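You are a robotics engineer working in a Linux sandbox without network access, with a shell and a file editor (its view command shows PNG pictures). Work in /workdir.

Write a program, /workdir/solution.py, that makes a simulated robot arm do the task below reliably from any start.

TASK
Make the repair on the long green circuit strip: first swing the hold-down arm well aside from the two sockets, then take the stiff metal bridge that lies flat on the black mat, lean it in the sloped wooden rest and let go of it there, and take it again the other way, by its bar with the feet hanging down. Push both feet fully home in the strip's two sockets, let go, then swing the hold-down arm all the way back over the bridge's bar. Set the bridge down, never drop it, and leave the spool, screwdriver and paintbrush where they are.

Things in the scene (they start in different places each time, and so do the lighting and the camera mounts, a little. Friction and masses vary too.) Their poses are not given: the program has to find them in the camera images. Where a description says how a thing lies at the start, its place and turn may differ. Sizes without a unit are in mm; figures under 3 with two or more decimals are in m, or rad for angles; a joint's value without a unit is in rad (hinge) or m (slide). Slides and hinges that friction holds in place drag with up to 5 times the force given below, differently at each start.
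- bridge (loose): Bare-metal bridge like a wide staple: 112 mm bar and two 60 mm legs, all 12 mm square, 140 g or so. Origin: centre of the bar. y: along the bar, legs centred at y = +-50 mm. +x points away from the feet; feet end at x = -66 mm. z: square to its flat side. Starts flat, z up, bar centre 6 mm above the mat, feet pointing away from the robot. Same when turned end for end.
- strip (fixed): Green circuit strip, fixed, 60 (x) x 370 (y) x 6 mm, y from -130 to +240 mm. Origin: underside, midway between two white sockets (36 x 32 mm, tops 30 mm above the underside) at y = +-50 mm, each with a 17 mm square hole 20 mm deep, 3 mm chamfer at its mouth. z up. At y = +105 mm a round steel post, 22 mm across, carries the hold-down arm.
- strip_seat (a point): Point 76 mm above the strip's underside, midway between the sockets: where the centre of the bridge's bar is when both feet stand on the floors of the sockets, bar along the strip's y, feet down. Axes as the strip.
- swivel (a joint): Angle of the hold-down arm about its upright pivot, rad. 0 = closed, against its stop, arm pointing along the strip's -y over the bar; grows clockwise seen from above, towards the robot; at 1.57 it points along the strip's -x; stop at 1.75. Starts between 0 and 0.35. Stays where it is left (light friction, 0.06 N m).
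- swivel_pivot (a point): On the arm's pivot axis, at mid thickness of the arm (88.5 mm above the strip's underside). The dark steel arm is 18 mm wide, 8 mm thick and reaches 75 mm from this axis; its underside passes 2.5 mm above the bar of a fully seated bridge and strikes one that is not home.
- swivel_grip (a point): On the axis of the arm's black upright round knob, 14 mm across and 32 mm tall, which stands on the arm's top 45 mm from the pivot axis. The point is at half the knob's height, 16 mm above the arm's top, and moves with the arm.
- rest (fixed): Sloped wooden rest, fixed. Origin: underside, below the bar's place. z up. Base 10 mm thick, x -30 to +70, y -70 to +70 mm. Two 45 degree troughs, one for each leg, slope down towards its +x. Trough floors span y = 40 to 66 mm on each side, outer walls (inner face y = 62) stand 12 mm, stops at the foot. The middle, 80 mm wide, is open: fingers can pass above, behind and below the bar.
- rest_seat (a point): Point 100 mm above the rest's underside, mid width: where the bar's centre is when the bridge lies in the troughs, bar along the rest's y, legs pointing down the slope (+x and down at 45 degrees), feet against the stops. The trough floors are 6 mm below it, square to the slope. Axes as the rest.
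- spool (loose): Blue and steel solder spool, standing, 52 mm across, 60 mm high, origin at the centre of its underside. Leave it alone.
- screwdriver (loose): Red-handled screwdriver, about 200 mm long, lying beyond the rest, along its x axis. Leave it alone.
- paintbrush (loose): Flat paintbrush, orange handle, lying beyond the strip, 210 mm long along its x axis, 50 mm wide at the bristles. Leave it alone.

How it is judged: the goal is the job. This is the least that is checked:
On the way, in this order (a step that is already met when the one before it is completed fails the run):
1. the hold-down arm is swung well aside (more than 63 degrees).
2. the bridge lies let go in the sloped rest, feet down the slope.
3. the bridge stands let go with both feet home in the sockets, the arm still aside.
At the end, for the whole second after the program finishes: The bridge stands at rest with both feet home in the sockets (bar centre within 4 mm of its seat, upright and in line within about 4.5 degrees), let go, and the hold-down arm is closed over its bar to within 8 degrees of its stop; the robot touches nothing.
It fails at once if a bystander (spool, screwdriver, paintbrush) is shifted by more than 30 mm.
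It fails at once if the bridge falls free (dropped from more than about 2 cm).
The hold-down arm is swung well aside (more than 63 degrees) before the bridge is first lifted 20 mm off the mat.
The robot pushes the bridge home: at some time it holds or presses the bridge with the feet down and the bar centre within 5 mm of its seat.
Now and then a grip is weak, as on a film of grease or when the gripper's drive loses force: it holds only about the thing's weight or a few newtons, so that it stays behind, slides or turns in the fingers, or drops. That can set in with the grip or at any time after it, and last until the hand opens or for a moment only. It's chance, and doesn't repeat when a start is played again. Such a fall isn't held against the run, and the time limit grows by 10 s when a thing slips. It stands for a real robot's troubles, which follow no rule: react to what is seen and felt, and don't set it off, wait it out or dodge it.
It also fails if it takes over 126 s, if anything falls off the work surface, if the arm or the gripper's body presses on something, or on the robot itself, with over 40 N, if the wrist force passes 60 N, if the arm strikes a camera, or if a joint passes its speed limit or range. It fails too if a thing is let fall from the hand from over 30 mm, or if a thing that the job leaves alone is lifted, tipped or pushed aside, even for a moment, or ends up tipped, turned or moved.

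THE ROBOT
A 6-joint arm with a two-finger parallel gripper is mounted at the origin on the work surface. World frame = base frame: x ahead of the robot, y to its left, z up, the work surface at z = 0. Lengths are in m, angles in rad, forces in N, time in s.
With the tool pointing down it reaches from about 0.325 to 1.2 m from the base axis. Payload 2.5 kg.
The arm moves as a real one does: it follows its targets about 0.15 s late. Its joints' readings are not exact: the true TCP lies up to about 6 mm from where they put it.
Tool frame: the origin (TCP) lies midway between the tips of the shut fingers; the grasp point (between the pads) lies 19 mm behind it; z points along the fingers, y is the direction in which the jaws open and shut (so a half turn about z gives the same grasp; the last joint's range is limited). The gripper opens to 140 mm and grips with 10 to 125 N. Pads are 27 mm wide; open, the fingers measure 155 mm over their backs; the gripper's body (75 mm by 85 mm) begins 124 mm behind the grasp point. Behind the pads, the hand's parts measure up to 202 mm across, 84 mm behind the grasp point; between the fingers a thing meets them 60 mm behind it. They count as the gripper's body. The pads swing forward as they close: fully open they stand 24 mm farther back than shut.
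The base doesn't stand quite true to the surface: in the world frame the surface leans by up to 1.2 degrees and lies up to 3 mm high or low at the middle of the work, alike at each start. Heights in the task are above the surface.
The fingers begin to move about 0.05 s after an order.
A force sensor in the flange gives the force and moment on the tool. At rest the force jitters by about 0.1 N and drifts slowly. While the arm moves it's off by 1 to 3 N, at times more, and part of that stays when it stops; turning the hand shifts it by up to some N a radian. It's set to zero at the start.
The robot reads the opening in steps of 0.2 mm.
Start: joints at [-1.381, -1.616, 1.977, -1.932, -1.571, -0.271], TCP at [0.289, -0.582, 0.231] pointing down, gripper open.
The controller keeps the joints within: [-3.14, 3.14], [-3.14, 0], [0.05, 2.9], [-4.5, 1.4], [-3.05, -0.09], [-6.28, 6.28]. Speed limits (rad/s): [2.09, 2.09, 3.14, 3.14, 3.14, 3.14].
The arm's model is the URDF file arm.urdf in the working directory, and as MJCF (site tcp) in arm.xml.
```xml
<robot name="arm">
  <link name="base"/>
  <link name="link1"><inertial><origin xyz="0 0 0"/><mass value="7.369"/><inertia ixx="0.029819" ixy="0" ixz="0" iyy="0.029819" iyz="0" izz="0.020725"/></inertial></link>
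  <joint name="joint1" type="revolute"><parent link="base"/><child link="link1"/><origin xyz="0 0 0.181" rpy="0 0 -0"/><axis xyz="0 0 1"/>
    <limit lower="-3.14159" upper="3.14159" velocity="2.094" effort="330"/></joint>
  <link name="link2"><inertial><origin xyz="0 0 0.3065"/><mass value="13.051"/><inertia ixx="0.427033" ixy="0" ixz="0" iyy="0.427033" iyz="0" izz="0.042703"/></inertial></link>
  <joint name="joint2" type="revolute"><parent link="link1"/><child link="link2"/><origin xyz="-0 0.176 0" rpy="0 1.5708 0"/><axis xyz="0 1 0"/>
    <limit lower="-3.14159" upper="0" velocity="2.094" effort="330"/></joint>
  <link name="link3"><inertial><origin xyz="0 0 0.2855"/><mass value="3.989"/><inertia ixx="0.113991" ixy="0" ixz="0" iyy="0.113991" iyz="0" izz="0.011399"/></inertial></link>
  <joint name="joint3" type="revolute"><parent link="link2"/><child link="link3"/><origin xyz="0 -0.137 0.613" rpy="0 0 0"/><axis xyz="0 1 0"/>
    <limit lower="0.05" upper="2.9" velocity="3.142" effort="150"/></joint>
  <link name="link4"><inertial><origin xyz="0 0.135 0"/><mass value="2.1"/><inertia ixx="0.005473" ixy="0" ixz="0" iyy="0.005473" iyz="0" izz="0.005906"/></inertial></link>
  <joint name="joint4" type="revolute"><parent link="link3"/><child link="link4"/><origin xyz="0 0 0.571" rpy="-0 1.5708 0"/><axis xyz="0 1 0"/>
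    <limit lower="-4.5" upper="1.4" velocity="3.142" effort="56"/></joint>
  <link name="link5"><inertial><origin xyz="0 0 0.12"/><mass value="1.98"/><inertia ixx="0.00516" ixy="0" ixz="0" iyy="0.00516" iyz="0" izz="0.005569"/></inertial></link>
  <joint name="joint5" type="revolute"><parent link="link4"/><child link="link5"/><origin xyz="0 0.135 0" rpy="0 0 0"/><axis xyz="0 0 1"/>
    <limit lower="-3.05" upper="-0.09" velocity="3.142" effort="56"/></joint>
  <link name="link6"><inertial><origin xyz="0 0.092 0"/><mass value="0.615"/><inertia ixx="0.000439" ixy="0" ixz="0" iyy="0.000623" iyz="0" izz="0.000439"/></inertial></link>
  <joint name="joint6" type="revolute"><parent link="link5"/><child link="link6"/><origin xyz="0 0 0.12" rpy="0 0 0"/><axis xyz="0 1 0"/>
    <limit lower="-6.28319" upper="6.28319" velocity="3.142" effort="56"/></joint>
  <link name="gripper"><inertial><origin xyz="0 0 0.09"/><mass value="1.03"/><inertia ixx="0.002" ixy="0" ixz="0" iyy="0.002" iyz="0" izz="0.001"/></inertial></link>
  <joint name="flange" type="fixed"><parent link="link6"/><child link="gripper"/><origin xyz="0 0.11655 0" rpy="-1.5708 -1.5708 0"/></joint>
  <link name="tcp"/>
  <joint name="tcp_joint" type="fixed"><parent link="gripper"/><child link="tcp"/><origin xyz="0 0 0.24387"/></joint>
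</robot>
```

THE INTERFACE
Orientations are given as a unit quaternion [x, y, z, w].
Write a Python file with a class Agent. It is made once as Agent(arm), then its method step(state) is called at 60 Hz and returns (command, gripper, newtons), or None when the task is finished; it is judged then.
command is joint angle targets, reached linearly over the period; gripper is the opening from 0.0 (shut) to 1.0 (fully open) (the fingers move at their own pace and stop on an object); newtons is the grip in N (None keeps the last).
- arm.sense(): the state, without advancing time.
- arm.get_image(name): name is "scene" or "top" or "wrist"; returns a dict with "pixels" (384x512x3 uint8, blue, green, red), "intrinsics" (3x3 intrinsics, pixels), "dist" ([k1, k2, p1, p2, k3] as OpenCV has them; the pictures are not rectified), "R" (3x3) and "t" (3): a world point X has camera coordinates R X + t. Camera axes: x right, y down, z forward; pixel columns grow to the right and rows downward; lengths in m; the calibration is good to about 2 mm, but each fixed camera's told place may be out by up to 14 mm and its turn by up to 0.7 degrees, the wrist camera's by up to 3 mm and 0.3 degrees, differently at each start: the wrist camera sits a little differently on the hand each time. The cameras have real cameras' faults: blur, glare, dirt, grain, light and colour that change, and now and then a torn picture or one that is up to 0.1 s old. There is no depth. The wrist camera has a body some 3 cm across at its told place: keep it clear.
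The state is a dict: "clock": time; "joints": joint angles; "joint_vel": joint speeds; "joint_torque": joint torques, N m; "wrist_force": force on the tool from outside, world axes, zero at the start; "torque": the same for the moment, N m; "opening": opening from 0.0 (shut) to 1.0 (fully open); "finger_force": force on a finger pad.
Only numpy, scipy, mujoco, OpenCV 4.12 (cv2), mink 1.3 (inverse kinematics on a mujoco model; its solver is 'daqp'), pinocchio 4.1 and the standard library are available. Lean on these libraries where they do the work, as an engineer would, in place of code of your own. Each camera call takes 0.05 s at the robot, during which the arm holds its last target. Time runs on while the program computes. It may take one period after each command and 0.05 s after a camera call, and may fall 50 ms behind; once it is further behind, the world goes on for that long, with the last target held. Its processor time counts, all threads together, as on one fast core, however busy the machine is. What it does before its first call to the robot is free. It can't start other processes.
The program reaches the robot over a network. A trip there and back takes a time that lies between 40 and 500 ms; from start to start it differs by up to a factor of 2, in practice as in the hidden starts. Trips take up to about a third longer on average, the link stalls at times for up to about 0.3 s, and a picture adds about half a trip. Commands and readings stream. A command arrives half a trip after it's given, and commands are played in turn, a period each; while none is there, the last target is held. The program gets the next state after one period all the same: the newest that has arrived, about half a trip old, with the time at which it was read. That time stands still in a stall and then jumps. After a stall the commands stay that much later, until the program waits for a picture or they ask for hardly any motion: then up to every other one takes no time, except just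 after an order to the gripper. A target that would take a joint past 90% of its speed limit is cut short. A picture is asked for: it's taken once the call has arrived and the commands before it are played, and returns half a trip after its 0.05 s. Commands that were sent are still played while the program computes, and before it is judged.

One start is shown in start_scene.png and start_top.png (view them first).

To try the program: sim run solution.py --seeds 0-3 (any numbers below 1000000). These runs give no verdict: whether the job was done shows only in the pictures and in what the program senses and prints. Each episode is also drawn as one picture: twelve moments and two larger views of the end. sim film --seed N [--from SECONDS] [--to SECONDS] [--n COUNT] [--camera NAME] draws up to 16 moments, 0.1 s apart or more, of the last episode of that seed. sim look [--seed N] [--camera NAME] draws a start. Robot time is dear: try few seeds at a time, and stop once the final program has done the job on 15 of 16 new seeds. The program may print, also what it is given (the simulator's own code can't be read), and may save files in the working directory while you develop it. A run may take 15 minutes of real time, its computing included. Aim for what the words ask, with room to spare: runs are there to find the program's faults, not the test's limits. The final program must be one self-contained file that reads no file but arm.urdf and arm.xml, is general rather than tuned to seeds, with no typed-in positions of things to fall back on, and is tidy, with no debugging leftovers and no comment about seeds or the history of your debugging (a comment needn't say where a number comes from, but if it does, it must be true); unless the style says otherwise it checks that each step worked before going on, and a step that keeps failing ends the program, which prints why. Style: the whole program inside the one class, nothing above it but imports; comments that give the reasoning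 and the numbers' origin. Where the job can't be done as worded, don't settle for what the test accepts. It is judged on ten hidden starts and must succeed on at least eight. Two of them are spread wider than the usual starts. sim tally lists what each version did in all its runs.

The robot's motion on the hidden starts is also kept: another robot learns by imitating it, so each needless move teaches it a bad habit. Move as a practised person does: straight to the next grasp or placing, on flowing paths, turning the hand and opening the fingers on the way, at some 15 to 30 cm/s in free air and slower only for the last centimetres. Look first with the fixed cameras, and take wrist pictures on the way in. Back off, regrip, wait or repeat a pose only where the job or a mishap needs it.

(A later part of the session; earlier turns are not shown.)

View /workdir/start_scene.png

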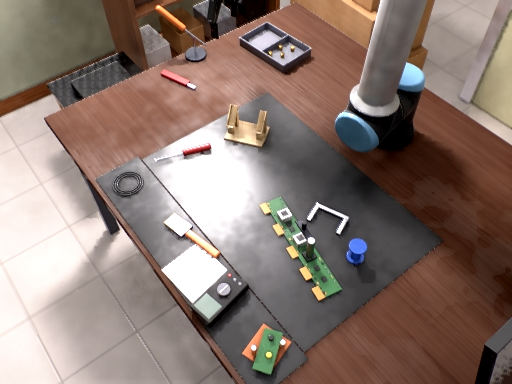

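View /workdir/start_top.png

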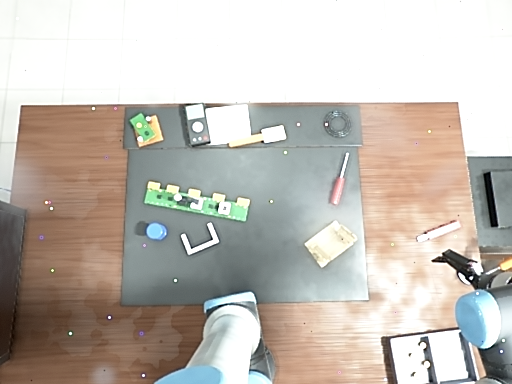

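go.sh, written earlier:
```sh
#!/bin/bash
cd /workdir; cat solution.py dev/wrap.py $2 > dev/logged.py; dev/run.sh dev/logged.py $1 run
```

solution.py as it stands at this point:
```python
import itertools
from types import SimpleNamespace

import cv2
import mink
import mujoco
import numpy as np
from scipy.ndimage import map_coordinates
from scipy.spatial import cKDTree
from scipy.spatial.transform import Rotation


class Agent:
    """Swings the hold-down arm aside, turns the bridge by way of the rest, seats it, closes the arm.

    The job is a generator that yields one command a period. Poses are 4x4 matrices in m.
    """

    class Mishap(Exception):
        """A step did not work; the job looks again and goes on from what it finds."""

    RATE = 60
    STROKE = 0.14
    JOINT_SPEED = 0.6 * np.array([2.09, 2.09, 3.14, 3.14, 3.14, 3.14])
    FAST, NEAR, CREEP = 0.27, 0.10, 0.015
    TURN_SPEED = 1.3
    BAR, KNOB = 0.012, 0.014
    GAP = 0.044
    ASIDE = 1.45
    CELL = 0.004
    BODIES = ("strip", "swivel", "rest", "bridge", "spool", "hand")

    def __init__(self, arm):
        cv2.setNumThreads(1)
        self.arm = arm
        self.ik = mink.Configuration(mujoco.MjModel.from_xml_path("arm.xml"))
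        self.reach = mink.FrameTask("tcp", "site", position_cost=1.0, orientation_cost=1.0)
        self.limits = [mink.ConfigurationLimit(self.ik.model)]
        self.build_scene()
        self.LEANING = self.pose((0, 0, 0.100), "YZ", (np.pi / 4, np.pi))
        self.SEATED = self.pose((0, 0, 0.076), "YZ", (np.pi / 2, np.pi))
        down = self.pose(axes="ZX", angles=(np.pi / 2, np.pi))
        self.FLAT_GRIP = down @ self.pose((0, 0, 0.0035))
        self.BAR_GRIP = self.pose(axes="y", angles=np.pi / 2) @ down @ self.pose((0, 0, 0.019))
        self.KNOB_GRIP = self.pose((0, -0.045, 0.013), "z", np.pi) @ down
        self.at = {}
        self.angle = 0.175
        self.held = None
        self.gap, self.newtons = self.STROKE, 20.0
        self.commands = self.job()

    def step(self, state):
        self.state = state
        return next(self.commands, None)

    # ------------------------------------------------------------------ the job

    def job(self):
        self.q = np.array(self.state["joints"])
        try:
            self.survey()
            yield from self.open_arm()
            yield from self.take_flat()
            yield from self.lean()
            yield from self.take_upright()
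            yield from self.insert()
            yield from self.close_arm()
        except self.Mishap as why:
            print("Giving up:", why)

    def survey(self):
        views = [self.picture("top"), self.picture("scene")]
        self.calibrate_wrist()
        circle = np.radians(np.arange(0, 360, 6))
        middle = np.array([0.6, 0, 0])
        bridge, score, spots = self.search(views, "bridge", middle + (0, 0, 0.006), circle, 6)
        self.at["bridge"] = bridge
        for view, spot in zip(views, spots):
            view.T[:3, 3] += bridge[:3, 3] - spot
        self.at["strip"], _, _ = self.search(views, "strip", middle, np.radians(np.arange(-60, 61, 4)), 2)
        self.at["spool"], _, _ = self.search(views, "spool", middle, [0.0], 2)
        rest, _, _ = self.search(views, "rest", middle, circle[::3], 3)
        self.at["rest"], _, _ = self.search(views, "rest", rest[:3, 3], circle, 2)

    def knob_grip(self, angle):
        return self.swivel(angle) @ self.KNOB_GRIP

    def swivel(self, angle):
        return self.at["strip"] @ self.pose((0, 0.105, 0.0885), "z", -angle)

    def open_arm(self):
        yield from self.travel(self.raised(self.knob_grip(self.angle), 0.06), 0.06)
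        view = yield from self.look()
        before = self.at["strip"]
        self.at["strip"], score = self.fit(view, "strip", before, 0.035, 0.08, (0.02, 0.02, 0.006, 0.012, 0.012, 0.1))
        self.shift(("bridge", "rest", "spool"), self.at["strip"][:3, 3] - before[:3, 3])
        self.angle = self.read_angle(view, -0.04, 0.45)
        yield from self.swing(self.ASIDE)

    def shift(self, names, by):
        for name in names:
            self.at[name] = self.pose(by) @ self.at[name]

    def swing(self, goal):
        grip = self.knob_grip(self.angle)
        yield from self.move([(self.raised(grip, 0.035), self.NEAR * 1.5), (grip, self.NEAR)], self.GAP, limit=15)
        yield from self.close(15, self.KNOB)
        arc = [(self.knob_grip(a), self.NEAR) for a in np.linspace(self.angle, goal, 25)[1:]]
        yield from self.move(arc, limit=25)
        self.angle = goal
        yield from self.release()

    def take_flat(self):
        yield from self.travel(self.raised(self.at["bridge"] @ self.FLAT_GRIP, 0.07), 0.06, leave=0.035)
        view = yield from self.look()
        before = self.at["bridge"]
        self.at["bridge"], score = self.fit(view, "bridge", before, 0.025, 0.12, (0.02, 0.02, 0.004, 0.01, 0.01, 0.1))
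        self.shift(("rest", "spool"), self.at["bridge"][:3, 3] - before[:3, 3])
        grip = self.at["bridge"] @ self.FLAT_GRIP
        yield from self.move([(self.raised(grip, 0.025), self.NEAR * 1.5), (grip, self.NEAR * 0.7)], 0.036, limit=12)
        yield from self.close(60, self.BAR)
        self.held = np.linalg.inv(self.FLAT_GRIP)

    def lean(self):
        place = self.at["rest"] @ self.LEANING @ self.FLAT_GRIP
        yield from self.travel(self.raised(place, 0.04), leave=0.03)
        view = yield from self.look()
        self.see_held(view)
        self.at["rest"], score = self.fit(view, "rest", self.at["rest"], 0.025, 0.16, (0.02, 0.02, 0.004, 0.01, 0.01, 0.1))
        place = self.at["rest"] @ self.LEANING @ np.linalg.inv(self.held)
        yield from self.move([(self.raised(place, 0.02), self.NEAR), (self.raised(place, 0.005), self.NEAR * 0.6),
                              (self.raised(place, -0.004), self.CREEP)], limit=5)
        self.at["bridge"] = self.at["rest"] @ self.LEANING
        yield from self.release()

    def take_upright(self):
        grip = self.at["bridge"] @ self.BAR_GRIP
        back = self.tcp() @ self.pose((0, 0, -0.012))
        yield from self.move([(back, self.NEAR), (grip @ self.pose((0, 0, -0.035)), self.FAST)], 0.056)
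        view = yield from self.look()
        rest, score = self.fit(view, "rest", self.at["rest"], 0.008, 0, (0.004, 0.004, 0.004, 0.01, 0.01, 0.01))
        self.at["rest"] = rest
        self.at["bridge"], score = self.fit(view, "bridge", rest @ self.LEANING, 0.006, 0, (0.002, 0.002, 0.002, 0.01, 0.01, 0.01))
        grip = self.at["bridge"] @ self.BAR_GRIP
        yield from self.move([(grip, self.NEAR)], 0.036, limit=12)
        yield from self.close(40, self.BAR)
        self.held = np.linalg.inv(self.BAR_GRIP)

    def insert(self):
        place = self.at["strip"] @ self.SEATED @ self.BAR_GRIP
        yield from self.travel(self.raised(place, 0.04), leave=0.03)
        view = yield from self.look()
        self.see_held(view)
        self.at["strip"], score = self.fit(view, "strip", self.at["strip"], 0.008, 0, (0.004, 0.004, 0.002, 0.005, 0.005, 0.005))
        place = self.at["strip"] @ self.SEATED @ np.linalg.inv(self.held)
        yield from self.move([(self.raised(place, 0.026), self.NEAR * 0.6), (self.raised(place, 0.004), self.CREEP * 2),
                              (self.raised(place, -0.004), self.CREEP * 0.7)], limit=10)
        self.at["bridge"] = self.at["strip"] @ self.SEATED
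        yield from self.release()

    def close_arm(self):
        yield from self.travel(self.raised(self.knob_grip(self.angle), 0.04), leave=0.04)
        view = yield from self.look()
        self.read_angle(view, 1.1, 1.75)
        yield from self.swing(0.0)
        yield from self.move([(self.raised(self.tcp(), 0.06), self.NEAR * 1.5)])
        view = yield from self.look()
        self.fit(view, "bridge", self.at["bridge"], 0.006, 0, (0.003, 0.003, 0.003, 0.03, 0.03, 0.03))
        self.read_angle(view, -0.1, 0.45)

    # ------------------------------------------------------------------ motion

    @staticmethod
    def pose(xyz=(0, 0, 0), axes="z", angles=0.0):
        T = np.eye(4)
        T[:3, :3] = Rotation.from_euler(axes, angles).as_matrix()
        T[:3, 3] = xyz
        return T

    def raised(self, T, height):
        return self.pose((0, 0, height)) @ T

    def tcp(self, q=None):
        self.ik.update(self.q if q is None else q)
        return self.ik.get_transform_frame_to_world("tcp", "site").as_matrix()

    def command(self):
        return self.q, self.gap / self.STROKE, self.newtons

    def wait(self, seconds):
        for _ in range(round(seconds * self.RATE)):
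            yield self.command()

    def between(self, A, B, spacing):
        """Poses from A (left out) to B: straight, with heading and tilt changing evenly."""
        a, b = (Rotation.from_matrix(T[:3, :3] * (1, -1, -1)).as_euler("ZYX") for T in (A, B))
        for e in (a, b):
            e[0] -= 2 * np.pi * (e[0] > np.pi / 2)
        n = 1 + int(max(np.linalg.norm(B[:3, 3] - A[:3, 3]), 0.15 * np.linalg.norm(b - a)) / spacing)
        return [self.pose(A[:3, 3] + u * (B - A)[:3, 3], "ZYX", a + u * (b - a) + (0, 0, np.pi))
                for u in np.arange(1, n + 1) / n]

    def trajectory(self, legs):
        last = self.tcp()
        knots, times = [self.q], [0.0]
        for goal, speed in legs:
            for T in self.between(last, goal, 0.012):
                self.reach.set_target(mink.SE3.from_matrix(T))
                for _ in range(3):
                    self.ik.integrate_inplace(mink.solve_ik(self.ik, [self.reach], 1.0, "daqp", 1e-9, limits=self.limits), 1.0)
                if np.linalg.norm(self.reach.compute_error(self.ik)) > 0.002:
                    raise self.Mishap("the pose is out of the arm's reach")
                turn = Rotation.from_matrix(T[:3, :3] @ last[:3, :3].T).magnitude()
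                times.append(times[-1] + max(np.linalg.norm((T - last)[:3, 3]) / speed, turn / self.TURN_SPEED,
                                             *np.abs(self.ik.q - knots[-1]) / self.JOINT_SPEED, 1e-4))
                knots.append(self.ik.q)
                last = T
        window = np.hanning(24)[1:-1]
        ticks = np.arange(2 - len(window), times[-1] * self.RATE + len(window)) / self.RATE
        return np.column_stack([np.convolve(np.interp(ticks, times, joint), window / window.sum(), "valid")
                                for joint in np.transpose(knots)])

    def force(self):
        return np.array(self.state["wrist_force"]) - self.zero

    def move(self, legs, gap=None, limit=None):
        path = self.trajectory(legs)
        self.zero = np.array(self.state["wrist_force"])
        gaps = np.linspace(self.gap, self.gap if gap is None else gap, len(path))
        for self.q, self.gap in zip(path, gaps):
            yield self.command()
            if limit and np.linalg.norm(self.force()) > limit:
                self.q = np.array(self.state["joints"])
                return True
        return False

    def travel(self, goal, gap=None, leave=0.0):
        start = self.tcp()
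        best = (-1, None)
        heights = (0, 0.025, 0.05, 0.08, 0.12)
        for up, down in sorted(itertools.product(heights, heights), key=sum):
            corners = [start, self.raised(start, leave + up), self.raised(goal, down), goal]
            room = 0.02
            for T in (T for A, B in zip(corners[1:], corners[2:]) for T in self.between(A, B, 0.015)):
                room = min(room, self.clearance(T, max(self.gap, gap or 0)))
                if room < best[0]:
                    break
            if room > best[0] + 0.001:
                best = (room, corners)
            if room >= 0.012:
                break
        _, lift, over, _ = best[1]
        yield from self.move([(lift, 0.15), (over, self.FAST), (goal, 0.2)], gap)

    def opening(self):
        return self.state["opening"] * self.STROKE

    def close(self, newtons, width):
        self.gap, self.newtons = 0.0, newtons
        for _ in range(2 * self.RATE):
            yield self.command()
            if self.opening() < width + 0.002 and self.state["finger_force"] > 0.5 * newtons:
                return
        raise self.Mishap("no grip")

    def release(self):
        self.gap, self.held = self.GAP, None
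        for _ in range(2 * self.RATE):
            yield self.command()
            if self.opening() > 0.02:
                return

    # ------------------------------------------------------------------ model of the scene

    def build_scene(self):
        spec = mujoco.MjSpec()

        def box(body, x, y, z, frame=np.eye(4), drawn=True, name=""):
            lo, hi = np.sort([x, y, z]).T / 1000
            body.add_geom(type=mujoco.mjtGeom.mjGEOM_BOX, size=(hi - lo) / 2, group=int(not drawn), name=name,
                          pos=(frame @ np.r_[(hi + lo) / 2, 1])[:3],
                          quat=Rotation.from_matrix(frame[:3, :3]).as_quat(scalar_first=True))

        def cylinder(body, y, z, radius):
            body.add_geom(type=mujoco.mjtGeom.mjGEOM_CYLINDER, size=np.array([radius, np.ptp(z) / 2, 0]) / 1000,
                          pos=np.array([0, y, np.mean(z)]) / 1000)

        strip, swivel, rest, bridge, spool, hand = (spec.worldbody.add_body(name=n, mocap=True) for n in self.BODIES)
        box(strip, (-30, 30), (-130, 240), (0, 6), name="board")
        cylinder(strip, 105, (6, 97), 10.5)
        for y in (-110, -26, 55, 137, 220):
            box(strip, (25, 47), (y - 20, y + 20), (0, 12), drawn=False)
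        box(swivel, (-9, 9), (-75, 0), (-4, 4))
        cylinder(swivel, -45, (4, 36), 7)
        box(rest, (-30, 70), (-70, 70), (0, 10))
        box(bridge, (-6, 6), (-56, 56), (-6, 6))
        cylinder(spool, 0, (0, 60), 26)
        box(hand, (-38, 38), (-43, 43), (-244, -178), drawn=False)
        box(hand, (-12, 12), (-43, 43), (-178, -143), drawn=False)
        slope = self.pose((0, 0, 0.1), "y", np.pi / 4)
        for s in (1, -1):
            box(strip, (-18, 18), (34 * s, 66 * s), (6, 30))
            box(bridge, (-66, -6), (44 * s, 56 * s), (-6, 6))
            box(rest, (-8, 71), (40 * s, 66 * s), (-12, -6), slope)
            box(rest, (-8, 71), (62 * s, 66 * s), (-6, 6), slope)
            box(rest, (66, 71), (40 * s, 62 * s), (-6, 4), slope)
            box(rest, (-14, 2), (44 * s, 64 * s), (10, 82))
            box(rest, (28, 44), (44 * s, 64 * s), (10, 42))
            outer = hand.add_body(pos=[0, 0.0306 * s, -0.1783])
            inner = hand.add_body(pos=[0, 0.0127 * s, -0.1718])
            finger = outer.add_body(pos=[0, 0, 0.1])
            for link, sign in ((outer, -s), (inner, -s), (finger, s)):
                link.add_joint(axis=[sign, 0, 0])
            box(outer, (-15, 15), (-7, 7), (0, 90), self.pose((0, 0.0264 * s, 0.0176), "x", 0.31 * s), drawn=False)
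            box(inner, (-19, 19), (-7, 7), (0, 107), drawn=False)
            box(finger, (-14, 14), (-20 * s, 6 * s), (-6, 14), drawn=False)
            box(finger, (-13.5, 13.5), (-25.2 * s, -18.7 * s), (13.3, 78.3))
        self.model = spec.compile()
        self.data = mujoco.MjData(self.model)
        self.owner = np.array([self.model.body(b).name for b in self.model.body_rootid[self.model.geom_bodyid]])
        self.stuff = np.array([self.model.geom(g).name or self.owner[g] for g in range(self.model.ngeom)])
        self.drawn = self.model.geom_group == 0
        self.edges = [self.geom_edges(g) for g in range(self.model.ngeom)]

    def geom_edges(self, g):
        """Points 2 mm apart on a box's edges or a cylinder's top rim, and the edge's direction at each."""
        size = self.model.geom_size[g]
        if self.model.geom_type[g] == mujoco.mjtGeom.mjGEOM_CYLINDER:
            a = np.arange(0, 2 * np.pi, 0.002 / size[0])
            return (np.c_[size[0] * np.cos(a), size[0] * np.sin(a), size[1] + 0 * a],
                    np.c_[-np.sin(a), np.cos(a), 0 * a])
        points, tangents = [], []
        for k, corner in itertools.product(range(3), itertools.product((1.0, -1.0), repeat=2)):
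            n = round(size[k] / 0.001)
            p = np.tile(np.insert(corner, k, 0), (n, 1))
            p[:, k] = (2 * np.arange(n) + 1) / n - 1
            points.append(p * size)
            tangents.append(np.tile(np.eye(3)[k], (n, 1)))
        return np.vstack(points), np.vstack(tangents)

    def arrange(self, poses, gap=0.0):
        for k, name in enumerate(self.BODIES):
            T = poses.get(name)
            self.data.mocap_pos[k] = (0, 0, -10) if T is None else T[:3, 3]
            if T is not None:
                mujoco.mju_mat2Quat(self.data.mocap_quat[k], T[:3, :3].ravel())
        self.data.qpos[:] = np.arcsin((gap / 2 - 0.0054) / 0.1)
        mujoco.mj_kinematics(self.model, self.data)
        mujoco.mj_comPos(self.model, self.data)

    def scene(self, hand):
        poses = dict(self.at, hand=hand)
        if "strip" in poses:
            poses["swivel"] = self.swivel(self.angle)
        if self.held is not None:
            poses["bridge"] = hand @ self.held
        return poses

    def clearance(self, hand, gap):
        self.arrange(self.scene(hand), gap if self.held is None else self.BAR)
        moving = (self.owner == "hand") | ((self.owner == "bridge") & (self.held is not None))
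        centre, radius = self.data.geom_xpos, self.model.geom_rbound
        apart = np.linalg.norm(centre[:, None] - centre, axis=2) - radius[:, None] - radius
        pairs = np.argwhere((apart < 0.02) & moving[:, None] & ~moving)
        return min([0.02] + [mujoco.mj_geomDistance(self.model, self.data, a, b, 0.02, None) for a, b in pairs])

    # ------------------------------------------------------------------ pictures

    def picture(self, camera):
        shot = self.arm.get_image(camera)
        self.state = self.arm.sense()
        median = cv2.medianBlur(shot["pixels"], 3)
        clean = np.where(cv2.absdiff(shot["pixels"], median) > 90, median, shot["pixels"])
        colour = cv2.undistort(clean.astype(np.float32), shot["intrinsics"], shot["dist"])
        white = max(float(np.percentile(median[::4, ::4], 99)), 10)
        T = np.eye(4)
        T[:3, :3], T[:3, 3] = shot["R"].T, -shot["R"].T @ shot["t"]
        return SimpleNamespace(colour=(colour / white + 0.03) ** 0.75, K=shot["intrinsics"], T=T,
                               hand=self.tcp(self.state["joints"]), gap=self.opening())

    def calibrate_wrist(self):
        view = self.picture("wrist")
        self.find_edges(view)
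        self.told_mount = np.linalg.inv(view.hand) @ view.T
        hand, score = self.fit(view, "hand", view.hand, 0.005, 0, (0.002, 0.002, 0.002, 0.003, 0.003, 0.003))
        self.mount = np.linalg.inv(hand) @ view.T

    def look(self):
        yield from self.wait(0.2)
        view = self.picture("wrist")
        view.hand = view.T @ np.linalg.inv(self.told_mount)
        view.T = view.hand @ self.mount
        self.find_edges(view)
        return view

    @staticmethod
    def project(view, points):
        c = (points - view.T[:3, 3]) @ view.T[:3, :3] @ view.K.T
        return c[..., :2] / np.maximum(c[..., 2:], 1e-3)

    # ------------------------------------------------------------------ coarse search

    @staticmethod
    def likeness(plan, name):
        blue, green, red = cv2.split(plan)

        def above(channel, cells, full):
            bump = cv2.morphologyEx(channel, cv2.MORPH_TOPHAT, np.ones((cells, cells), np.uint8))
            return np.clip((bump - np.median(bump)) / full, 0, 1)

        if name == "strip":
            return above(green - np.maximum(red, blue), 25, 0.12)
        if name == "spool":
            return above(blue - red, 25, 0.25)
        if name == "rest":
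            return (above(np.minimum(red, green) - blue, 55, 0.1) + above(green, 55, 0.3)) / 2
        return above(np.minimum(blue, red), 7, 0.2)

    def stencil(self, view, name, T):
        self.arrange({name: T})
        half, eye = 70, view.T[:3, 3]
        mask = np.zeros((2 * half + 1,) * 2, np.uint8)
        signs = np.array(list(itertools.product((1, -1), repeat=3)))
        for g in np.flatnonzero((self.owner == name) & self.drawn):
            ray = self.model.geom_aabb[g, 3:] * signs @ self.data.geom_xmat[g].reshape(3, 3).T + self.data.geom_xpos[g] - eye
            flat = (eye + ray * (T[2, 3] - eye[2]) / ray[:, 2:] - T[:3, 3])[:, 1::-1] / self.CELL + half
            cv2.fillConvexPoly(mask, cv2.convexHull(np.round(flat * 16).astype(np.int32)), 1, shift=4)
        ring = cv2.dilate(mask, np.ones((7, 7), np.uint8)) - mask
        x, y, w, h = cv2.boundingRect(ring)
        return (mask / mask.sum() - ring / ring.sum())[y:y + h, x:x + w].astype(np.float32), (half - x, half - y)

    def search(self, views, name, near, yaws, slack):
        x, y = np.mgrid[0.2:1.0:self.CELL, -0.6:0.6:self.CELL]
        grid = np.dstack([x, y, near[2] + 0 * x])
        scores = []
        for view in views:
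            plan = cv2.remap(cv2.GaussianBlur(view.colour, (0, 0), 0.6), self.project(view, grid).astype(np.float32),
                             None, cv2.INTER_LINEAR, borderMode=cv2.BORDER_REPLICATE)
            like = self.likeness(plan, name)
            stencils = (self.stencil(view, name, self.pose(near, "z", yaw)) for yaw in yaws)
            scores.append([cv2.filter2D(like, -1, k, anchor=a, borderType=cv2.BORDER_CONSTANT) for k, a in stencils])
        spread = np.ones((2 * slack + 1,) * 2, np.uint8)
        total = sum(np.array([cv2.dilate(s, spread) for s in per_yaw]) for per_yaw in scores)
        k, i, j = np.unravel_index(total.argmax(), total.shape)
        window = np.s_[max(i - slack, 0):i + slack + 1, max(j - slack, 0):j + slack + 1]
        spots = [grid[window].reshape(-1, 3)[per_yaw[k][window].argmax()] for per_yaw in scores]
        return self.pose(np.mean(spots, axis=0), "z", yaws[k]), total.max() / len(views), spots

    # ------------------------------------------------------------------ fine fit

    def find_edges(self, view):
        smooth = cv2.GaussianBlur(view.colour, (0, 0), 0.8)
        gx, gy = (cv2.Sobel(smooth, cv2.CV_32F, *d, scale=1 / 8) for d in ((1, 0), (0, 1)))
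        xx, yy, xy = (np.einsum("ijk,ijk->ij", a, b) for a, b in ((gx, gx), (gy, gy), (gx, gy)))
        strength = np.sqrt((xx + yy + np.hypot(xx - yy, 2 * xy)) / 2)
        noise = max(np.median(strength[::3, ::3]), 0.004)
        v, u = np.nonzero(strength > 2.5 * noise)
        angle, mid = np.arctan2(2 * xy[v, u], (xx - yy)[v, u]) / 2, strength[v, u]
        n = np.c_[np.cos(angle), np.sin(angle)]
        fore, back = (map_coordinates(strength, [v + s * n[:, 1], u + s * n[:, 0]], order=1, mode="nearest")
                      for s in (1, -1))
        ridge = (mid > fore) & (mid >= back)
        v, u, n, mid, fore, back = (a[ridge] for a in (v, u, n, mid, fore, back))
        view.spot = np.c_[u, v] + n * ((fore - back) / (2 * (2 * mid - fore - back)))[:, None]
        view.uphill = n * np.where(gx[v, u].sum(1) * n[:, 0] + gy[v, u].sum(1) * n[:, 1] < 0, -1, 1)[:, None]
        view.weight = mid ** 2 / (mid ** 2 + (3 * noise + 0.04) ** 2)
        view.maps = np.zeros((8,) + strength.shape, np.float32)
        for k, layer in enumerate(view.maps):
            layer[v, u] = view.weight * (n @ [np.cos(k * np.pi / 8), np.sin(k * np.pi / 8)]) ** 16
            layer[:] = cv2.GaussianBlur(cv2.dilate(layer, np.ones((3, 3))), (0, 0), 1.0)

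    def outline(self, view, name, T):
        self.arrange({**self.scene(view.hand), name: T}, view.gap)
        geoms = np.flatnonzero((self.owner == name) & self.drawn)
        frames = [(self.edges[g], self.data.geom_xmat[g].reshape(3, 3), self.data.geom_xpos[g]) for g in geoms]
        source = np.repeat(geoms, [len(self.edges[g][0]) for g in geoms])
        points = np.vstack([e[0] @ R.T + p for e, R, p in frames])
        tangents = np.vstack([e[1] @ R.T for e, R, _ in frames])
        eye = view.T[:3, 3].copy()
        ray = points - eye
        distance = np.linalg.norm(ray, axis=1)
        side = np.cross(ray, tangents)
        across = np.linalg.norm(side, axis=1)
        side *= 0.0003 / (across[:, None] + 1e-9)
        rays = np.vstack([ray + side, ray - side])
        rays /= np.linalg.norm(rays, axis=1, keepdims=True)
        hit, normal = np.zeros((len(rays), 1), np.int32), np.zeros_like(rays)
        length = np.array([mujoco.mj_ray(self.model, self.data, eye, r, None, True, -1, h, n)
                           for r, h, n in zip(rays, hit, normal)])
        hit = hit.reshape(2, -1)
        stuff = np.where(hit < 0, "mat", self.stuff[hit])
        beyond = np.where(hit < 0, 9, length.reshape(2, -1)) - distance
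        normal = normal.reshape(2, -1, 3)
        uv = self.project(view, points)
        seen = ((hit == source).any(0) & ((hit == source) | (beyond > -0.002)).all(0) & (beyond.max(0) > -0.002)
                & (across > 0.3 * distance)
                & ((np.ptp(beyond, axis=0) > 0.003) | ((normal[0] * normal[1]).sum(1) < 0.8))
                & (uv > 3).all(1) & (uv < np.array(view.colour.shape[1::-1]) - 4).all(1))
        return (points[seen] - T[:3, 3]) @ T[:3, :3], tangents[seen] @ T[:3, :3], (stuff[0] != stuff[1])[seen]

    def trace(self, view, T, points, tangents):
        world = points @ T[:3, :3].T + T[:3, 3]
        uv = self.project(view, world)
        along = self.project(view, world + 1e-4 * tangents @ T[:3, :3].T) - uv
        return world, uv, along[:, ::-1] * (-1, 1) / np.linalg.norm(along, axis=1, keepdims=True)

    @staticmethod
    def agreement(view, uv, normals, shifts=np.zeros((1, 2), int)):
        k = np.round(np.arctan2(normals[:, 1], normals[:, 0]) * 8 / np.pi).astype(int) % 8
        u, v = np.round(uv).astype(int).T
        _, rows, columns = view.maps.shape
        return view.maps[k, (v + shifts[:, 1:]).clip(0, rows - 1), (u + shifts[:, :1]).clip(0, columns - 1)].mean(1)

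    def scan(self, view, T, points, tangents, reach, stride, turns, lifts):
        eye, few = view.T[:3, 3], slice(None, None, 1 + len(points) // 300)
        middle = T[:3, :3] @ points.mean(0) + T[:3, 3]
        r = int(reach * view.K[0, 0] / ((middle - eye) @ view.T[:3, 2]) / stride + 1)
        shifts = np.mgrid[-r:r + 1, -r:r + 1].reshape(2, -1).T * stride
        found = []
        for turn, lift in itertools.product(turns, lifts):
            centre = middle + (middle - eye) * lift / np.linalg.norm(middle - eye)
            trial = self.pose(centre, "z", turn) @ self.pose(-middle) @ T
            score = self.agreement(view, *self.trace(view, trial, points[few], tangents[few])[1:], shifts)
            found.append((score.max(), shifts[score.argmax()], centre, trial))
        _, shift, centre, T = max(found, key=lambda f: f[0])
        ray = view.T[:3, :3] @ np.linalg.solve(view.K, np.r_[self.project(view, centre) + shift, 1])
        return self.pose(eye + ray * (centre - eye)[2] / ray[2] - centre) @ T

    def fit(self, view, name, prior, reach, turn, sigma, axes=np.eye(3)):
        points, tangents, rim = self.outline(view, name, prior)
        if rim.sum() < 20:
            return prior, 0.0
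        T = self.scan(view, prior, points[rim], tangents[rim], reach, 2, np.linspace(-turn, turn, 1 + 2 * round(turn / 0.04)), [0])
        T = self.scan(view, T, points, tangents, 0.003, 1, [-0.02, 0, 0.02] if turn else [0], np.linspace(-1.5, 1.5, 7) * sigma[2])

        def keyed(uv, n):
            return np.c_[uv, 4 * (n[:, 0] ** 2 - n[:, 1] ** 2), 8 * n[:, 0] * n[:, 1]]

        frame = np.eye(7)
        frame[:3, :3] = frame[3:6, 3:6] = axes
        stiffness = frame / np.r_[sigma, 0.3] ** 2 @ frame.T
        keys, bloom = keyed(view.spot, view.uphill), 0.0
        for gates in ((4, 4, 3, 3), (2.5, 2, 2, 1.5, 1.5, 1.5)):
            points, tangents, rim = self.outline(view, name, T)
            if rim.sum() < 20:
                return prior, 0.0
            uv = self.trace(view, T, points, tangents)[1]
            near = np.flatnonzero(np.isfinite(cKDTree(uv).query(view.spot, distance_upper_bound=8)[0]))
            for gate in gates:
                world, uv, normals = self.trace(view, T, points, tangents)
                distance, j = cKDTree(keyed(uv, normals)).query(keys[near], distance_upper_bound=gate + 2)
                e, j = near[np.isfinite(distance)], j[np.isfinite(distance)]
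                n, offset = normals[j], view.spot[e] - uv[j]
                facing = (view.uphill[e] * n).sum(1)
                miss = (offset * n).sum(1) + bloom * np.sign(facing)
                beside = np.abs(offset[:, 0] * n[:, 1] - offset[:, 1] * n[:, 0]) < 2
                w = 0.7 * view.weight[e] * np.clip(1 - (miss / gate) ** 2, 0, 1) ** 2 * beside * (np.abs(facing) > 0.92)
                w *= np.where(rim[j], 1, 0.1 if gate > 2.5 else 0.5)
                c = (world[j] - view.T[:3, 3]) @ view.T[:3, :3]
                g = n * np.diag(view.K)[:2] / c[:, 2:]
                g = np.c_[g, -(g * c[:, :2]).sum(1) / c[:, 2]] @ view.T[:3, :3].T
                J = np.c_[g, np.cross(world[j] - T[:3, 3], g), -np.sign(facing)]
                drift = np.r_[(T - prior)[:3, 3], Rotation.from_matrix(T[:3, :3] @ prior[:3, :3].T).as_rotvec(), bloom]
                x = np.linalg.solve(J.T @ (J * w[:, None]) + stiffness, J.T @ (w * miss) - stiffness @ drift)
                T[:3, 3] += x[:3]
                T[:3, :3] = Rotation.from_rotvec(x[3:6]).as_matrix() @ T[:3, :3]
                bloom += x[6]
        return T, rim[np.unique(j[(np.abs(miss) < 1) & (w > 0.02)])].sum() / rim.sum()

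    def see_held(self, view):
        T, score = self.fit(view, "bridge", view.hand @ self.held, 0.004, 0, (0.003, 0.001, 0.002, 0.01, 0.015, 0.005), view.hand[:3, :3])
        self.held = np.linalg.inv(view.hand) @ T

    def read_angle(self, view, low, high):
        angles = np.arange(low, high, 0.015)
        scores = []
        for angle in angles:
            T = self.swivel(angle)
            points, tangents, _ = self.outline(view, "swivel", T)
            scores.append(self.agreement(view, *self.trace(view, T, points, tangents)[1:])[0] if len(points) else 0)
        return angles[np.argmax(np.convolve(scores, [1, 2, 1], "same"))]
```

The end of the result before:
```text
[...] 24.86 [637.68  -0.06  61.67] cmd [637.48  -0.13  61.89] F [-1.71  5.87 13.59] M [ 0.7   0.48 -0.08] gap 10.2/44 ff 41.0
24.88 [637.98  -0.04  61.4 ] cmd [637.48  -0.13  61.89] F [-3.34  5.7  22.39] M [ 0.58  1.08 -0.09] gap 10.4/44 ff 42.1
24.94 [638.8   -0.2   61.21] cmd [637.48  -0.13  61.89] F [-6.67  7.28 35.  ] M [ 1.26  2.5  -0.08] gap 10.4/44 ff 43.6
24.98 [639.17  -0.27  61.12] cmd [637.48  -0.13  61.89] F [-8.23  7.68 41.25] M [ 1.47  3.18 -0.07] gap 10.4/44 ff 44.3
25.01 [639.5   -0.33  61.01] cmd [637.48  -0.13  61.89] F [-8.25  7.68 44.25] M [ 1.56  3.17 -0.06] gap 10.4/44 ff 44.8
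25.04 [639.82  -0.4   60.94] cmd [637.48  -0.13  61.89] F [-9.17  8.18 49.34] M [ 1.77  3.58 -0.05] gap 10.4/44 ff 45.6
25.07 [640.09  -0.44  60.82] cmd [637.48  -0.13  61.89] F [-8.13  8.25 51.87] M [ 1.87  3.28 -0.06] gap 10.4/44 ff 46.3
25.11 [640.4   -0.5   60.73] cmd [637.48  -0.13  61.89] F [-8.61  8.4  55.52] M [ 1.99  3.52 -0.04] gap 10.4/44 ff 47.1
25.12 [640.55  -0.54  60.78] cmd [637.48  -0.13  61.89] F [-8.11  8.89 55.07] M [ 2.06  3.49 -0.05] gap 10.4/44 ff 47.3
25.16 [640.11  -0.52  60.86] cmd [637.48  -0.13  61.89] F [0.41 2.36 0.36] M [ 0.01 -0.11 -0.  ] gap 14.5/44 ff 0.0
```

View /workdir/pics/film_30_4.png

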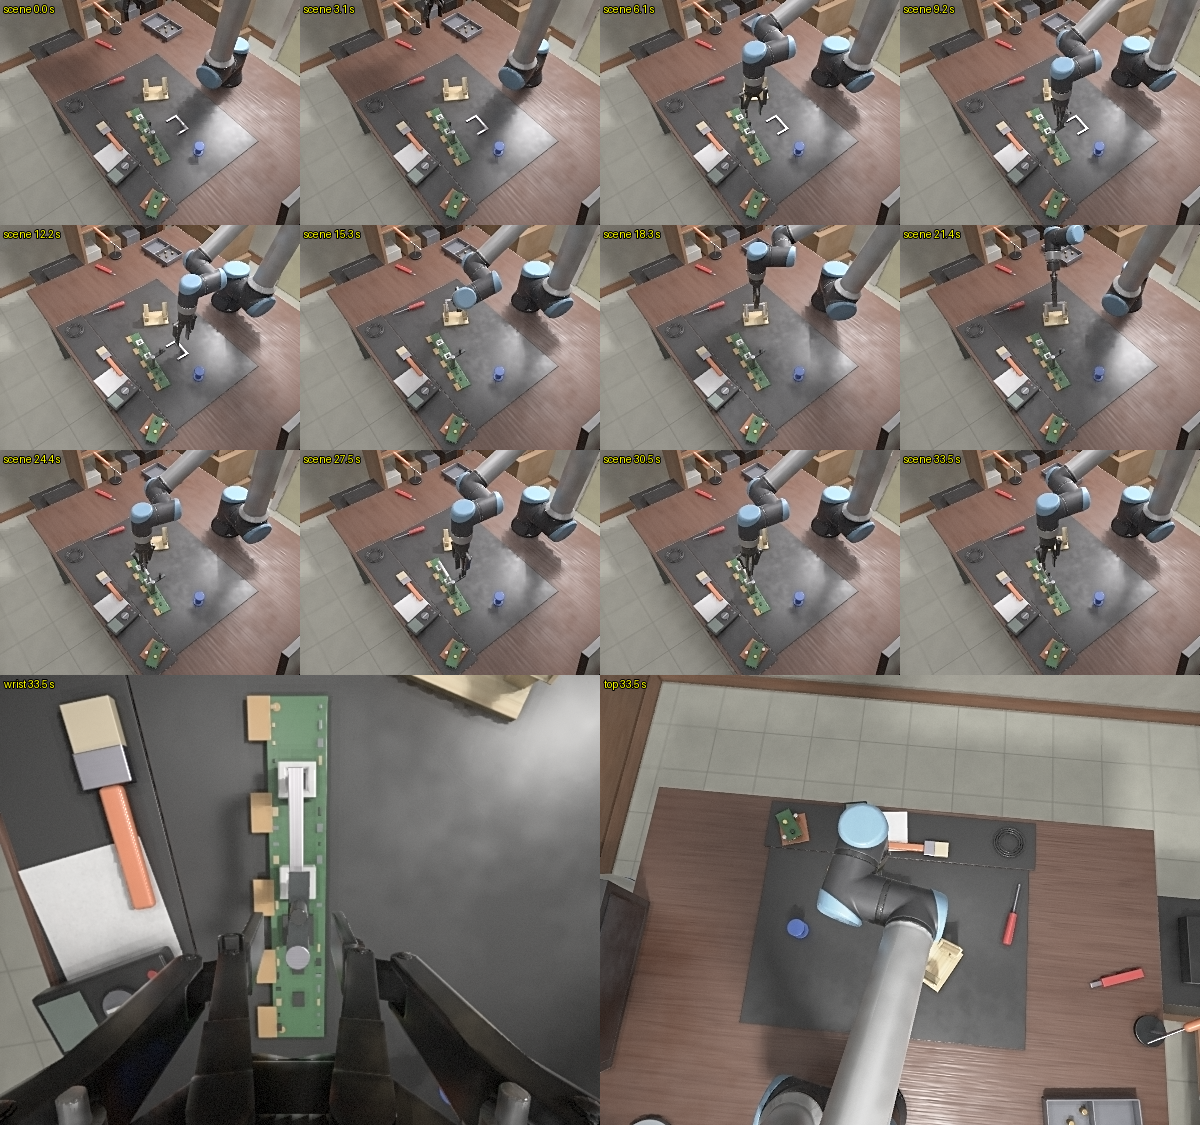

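```bash
cd /workdir; python - <<'E'
s=open('solution.py').read()
a=s.index("    def job(self):"); b=s.index("    def survey(self):")
s=s[:a]+'''    def job(self):
        self.q = np.array(self.state["joints"])
        self.home = self.tcp()
        steps = [self.survey, self.open_arm, self.take_flat, self.lean, self.take_upright, self.insert, self.close_arm]
        try:
            for step in steps:
                yield from step()
        except self.Mishap as why:
            print("Giving up:", why)
            yield from self.wait(0.3)
            yield from self.look()
            self.picture("top"), self.picture("scene")

'''+s[b:]
s=s.replace('''        self.at["rest"], _, _ = self.search(views, "rest", rest[:3, 3], circle, 2)
''','''        self.at["rest"], _, _ = self.search(views, "rest", rest[:3, 3], circle, 2)
        yield self.command()
''')
a=s.index("    def open_arm(self):"); b=s.index("    # ------------------------------------------------------------------ motion")
s=s[:a]+'''    def shift(self, names, by):
        for name in names:
            self.at[name] = self.pose(by) @ self.at[name]

    def open_arm(self):
        yield from self.travel(self.raised(self.knob_grip(self.angle), 0.06), 0.06)
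        before = self.at["strip"]
        view = yield from self.sight("strip", 0.035, 0.08, (20, 20, 5, 12, 12, 100))
        self.shift(("bridge", "rest", "spool"), (self.at["strip"] - before)[:3, 3])
        self.angle = self.read_angle(view, -0.04, 0.45)
        yield from self.take_knob()
        yield from self.swing(self.ASIDE)
        yield from self.release()

    def take_knob(self):
        grip = self.knob_grip(self.angle)
        yield from self.move([(self.raised(grip, 0.035), 0.18), (grip, self.NEAR)], self.GAP)
        yield from self.close(10, self.KNOB)

    def swing(self, goal):
        yield from self.move([(self.knob_grip(a), self.NEAR) for a in np.linspace(self.angle, goal, 25)[1:]], limit=25)
        self.angle = goal

    def take_flat(self):
        yield from self.travel(self.raised(self.at["bridge"] @ self.FLAT_GRIP, 0.07), 0.06, leave=0.035)
        before = self.at["bridge"]
        yield from self.sight("bridge", 0.025, 0.12, (20, 20, 4, 10, 10, 100))
        self.shift(("rest", "spool"), (self.at["bridge"] - before)[:3, 3])
        grip = self.at["bridge"] @ self.FLAT_GRIP
        yield from self.move([(self.raised(grip, 0.025), 0.15), (grip, 0.07)], 0.036)
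        yield from self.close(25, self.BAR)
        self.held = np.linalg.inv(self.FLAT_GRIP)

    def lean(self):
        yield from self.travel(self.raised(self.at["rest"] @ self.LEANING @ np.linalg.inv(self.held), 0.04), leave=0.03)
        view = yield from self.sight("rest", 0.025, 0.16, (20, 20, 4, 10, 10, 100))
        self.see_held(view)
        place = self.at["rest"] @ self.LEANING @ np.linalg.inv(self.held)
        yield from self.move([(self.raised(place, 0.02), self.NEAR), (self.raised(place, 0.003), 0.06)])
        yield from self.press((0, 0, -1), 0.008, 3)
        self.at["bridge"] = self.at["rest"] @ self.LEANING
        yield from self.release()

    def take_upright(self):
        grip = self.at["bridge"] @ self.BAR_GRIP
        back = self.tcp() @ self.pose((0, 0, -0.012))
        yield from self.move([(back, self.NEAR), (grip @ self.pose((0, 0, -0.035)), self.FAST)], 0.056)
        view = yield from self.sight("rest", 0.008, 0, (4, 4, 4, 10, 10, 10))
        self.at["bridge"], score = self.fit(view, "bridge", self.at["rest"] @ self.LEANING, 0.006, 0, (2, 2, 2, 10, 10, 10))
        grip = self.at["bridge"] @ self.BAR_GRIP
        yield from self.move([(grip, self.NEAR)], 0.036)
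        yield from self.close(15, self.BAR)
        self.held = np.linalg.inv(self.BAR_GRIP)

    def insert(self):
        beside = self.at["strip"] @ self.pose((-0.042, -0.02, 0.045)) @ self.SEATED @ np.linalg.inv(self.held)
        yield from self.travel(beside, leave=0.03)
        view = yield from self.sight("strip", 0.008, 0, (4, 4, 1.5, 5, 5, 5))
        self.see_held(view)
        place = self.at["strip"] @ self.SEATED @ np.linalg.inv(self.held)
        yield from self.move([(self.raised(place, 0.04), 0.15), (self.raised(place, 0.024), 0.06),
                              (self.raised(place, 0.003), 0.035)])
        yield from self.press((0, 0, -1), 0.009, 8)
        self.at["bridge"] = self.at["strip"] @ self.SEATED
        yield from self.release()

    def close_arm(self):
        over = self.raised(self.knob_grip(self.angle), 0.05)
        path = self.between(self.raised(self.tcp(), 0.07), over, 0.002)
        yield from self.travel(path[len(path) * 6 // 10], leave=0.04)
        view = yield from self.look()
        self.fit(view, "bridge", self.at["bridge"], 0.006, 0, (3, 3, 3, 30, 30, 30))
        self.read_angle(view, 1.1, 1.75)
        yield from self.move([(self.raised(self.knob_grip(self.angle), 0.04), 0.2), (self.knob_grip(self.angle), self.NEAR)])
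        yield from self.close(10, self.KNOB)
        yield from self.swing(0.04)
        yield from self.press(self.at["strip"][:3, 0], 0.004, 6, rezero=True)
        self.angle = 0
        yield from self.release()
        yield from self.move([(self.raised(self.tcp(), 0.06), 0.15)])
        view = yield from self.look()
        self.fit(view, "bridge", self.at["bridge"], 0.006, 0, (3, 3, 3, 30, 30, 30))
        self.read_angle(view, -0.1, 0.45)

'''+s[b:]
a=s.index("    def move(self"); b=s.index("    def travel(self")
s=s[:a]+'''    def move(self, legs, gap=None, limit=20):
        path = self.trajectory(legs)
        self.zero = np.array(self.state["wrist_force"])
        gaps = np.linspace(self.gap, self.gap if gap is None else gap, len(path))
        for k, (self.q, self.gap) in enumerate(zip(path, gaps)):
            yield self.command()
            if np.linalg.norm(self.force()) > limit:
                yield from self.ease_off()
                raise self.Mishap("the hand ran into something")
            if self.held is not None and self.opening() < self.BAR / 2:
                for ahead in np.cumsum(np.linspace(1, 0, 16)):
                    self.q = np.array([np.interp(k + ahead, range(len(path)), joint) for joint in path.T])
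                    yield self.command()
                raise self.Mishap("the bridge slipped out of the fingers")

    def ease_off(self):
        for self.q in np.linspace(self.q, self.state["joints"], 7)[1:]:
            yield self.command()

    def press(self, direction, distance, newtons, rezero=False):
        start, first = self.tcp(), self.q
        last = self.trajectory([(self.pose(distance * np.array(direction)) @ start, self.NEAR)])[-1]
        asked = 0.0
        for _ in range(6 * self.RATE):
            gone = (self.tcp(self.state["joints"]) - start)[:3, 3] @ direction
            if rezero and gone < -0.001:
                self.zero = np.array(self.state["wrist_force"])
            if -self.force() @ direction > newtons:
                yield from self.ease_off()
                return gone
            if gone > distance - 0.0003:
                return None
            asked = np.clip(gone + 0.002, asked, min(asked + 0.008 / self.RATE, distance))
            self.q = first + (last - first) * asked / distance
            yield self.command()

'''+s[b:]
a=s.index("    def close(self"); b=s.index("    # ------------------------------------------------------------------ model")
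s=s[:a]+'''    def close(self, newtons, width):
        self.newtons = newtons
        for _ in range(2 * self.RATE):
            self.gap = max(self.gap - 0.15 / self.RATE, 0.0)
            yield self.command()
            if self.opening() < width / 2:
                raise self.Mishap("the fingers closed on nothing")
            if self.gap == 0 and self.opening() < width + 0.002 and self.state["finger_force"] > 0.5 * newtons:
                return
        raise self.Mishap("the fingers found no firm hold")

    def release(self):
        self.held = None
        for self.gap in np.linspace(self.BAR, self.GAP, 15):
            yield self.command()

'''+s[b:]
s=s.replace('''    @staticmethod
    def project(view''','''    def sight(self, name, reach, turn, sigma):
        for _ in range(3):
            view = yield from self.look()
            T, score = self.fit(view, name, self.at[name], reach, turn, sigma)
            if score > 0.4:
                self.at[name] = T
                return view
        raise self.Mishap(f"the {name} is not seen where it should be")

    @staticmethod
    def project(view''')
s=s.replace("        points, tangents, rim = self.outline(view, name, prior)\n","        sigma = np.array(sigma) / 1000\n        points, tangents, rim = self.outline(view, name, prior)\n")
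s=s.replace("(0.002, 0.002, 0.002, 0.003, 0.003, 0.003)","(2, 2, 2, 3, 3, 3)").replace("(0.003, 0.001, 0.002, 0.01, 0.015, 0.005)","(3, 1, 2, 10, 15, 5)")
s=s.replace("TURN_SPEED = 1.3","TURN_SPEED = 1.5")
open('solution.py','w').write(s)
w=open('dev/wrap.py').read()
w=w.replace("n!='look'","n not in('look','sight')")
open('dev/wrap.py','w').write(w)
E
dev/go.sh 0-3; for s in 0 1 2 3; do echo == $s; python dev/rep.py $s | grep -E "fit|angle|->|MISH"; cp a.png a$s.png; cp b.png b$s.png; done
```

```text
seed 0: ran (15.57 s, 1.53 s of it while the program computed)
  peaks (forces smoothed over 0.04 s; joint_speed as a share of its limit): {'wrist_N': 14.0, 'joint_speed': 0.57}
  printed:
    FILE r_1799213991282199990.pkl
    Giving up: the hand ran into something
seed 1: ran (16.53 s, 1.48 s of it while the program computed)
  peaks (forces smoothed over 0.04 s; joint_speed as a share of its limit): {'wrist_N': 6.69, 'joint_speed': 0.6}
  printed:
    FILE r_1799213991282068450.pkl
    Giving up: the hand ran into something
seed 2: ran (17.24 s, 1.63 s of it while the program computed)
  peaks (forces smoothed over 0.04 s; joint_speed as a share of its limit): {'wrist_N': 16.12, 'joint_speed': 0.57}
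  printed:
    FILE r_1799213991299369199.pkl
    Giving up: the hand ran into something
seed 3: stopped at 13.45 s: the force at the wrist passed 60 N (13.45 s, 1.5 s of it while the program computed)
  peaks (forces smoothed over 0.04 s; joint_speed as a share of its limit): {'wrist_N': 61.76, 'joint_speed': 0.59}
  printed:
    FILE r_1799213991282091530.pkl
seed 0 drawn, picture: /workdir/pics/film_34_0.png
seed 1 drawn, picture: /workdir/pics/film_34_1.png
seed 2 drawn, picture: /workdir/pics/film_34_2.png
seed 3 drawn, picture: /workdir/pics/film_34_3.png
4 run
== 0
  0.91   fit hand 0.84 [ 289.0 -581.1  232.2 -179.9    0.0  -63.4] d [-1.0 -0.5 -1.0  0.1 -0.0 -0.2]
  5.93   fit strip 0.79 [626.9  13.9   2.6   0.2  -0.1 -11.1] d [11.5 -1.8  2.6  0.2 -0.1  0.9]
  5.93   angle 0.29
 10.65   fit bridge 0.85 [453.3  47.7  10.2  -0.5  -0.6 145.3] d [ 2.3 -0.6  1.7 -0.5 -0.6  1.3]
 12.68   MISHAP in move the hand ran into something
 12.68   MISHAP in travel the hand ran into something
 12.68   MISHAP in lean the hand ran into something
== 1
  0.88   fit hand 0.55 [ 291.6 -580.2  231.4 -179.9   -0.0  -63.5] d [-0.6 -3.2 -0.2  0.1  0.0 -0.1]
  6.38   fit strip 0.78 [601.5 177.1   3.7   0.5   0.2  10.3] d [  2.3 -15.7   3.7   0.5   0.2  -1.7]
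  6.38   angle 0.095
 11.50   fit bridge 0.77 [472.6  77.6  11.4  -0.1   0.3 172.6] d [ 1.2 -2.4  1.7 -0.1  0.3 -1.4]
 13.61   MISHAP in move the hand ran into something
 13.61   MISHAP in travel the hand ran into something
 13.61   MISHAP in lean the hand ran into something
== 2
  1.19   fit hand 0.88 [ 288.6 -581.0  231.7  179.8    0.0  -63.8] d [-1.3 -0.2 -0.5 -0.2 -0.0  0.2]
  6.82   fit strip 0.80 [647.0  88.7   1.7  -0.2   0.1  -9.4] d [  2.9 -13.0   1.7  -0.2   0.1  -1.4]
  6.82   angle 0.14
 12.19   fit bridge 0.88 [470.3  33.2   9.7  -0.4   0.0 157.8] d [ 1.9  2.6  2.0 -0.4  0.0  1.8]
 13.93   MISHAP in move the hand ran into something
 13.93   MISHAP in travel the hand ran into something
 13.93   MISHAP in lean the hand ran into something
== 3
  1.26   fit hand 0.91 [ 290.2 -582.6  233.4 -180.0    0.0  -63.6] d [ 0.9 -0.9 -2.2  0.0 -0.0 -0.0]
  6.33   fit strip 0.73 [689.9 -30.6   6.1   0.2   1.0   1.9] d [ 0.1  3.4  6.1  0.2  1.0 -2.1]
  6.33   angle 0.14
 11.79   fit bridge 0.90 [ 484.3  -67.9    9.5   -0.2   -0.2 -173.4] d [-0.7 -2.6 -2.6 -0.2 -0.2  0.6]
```

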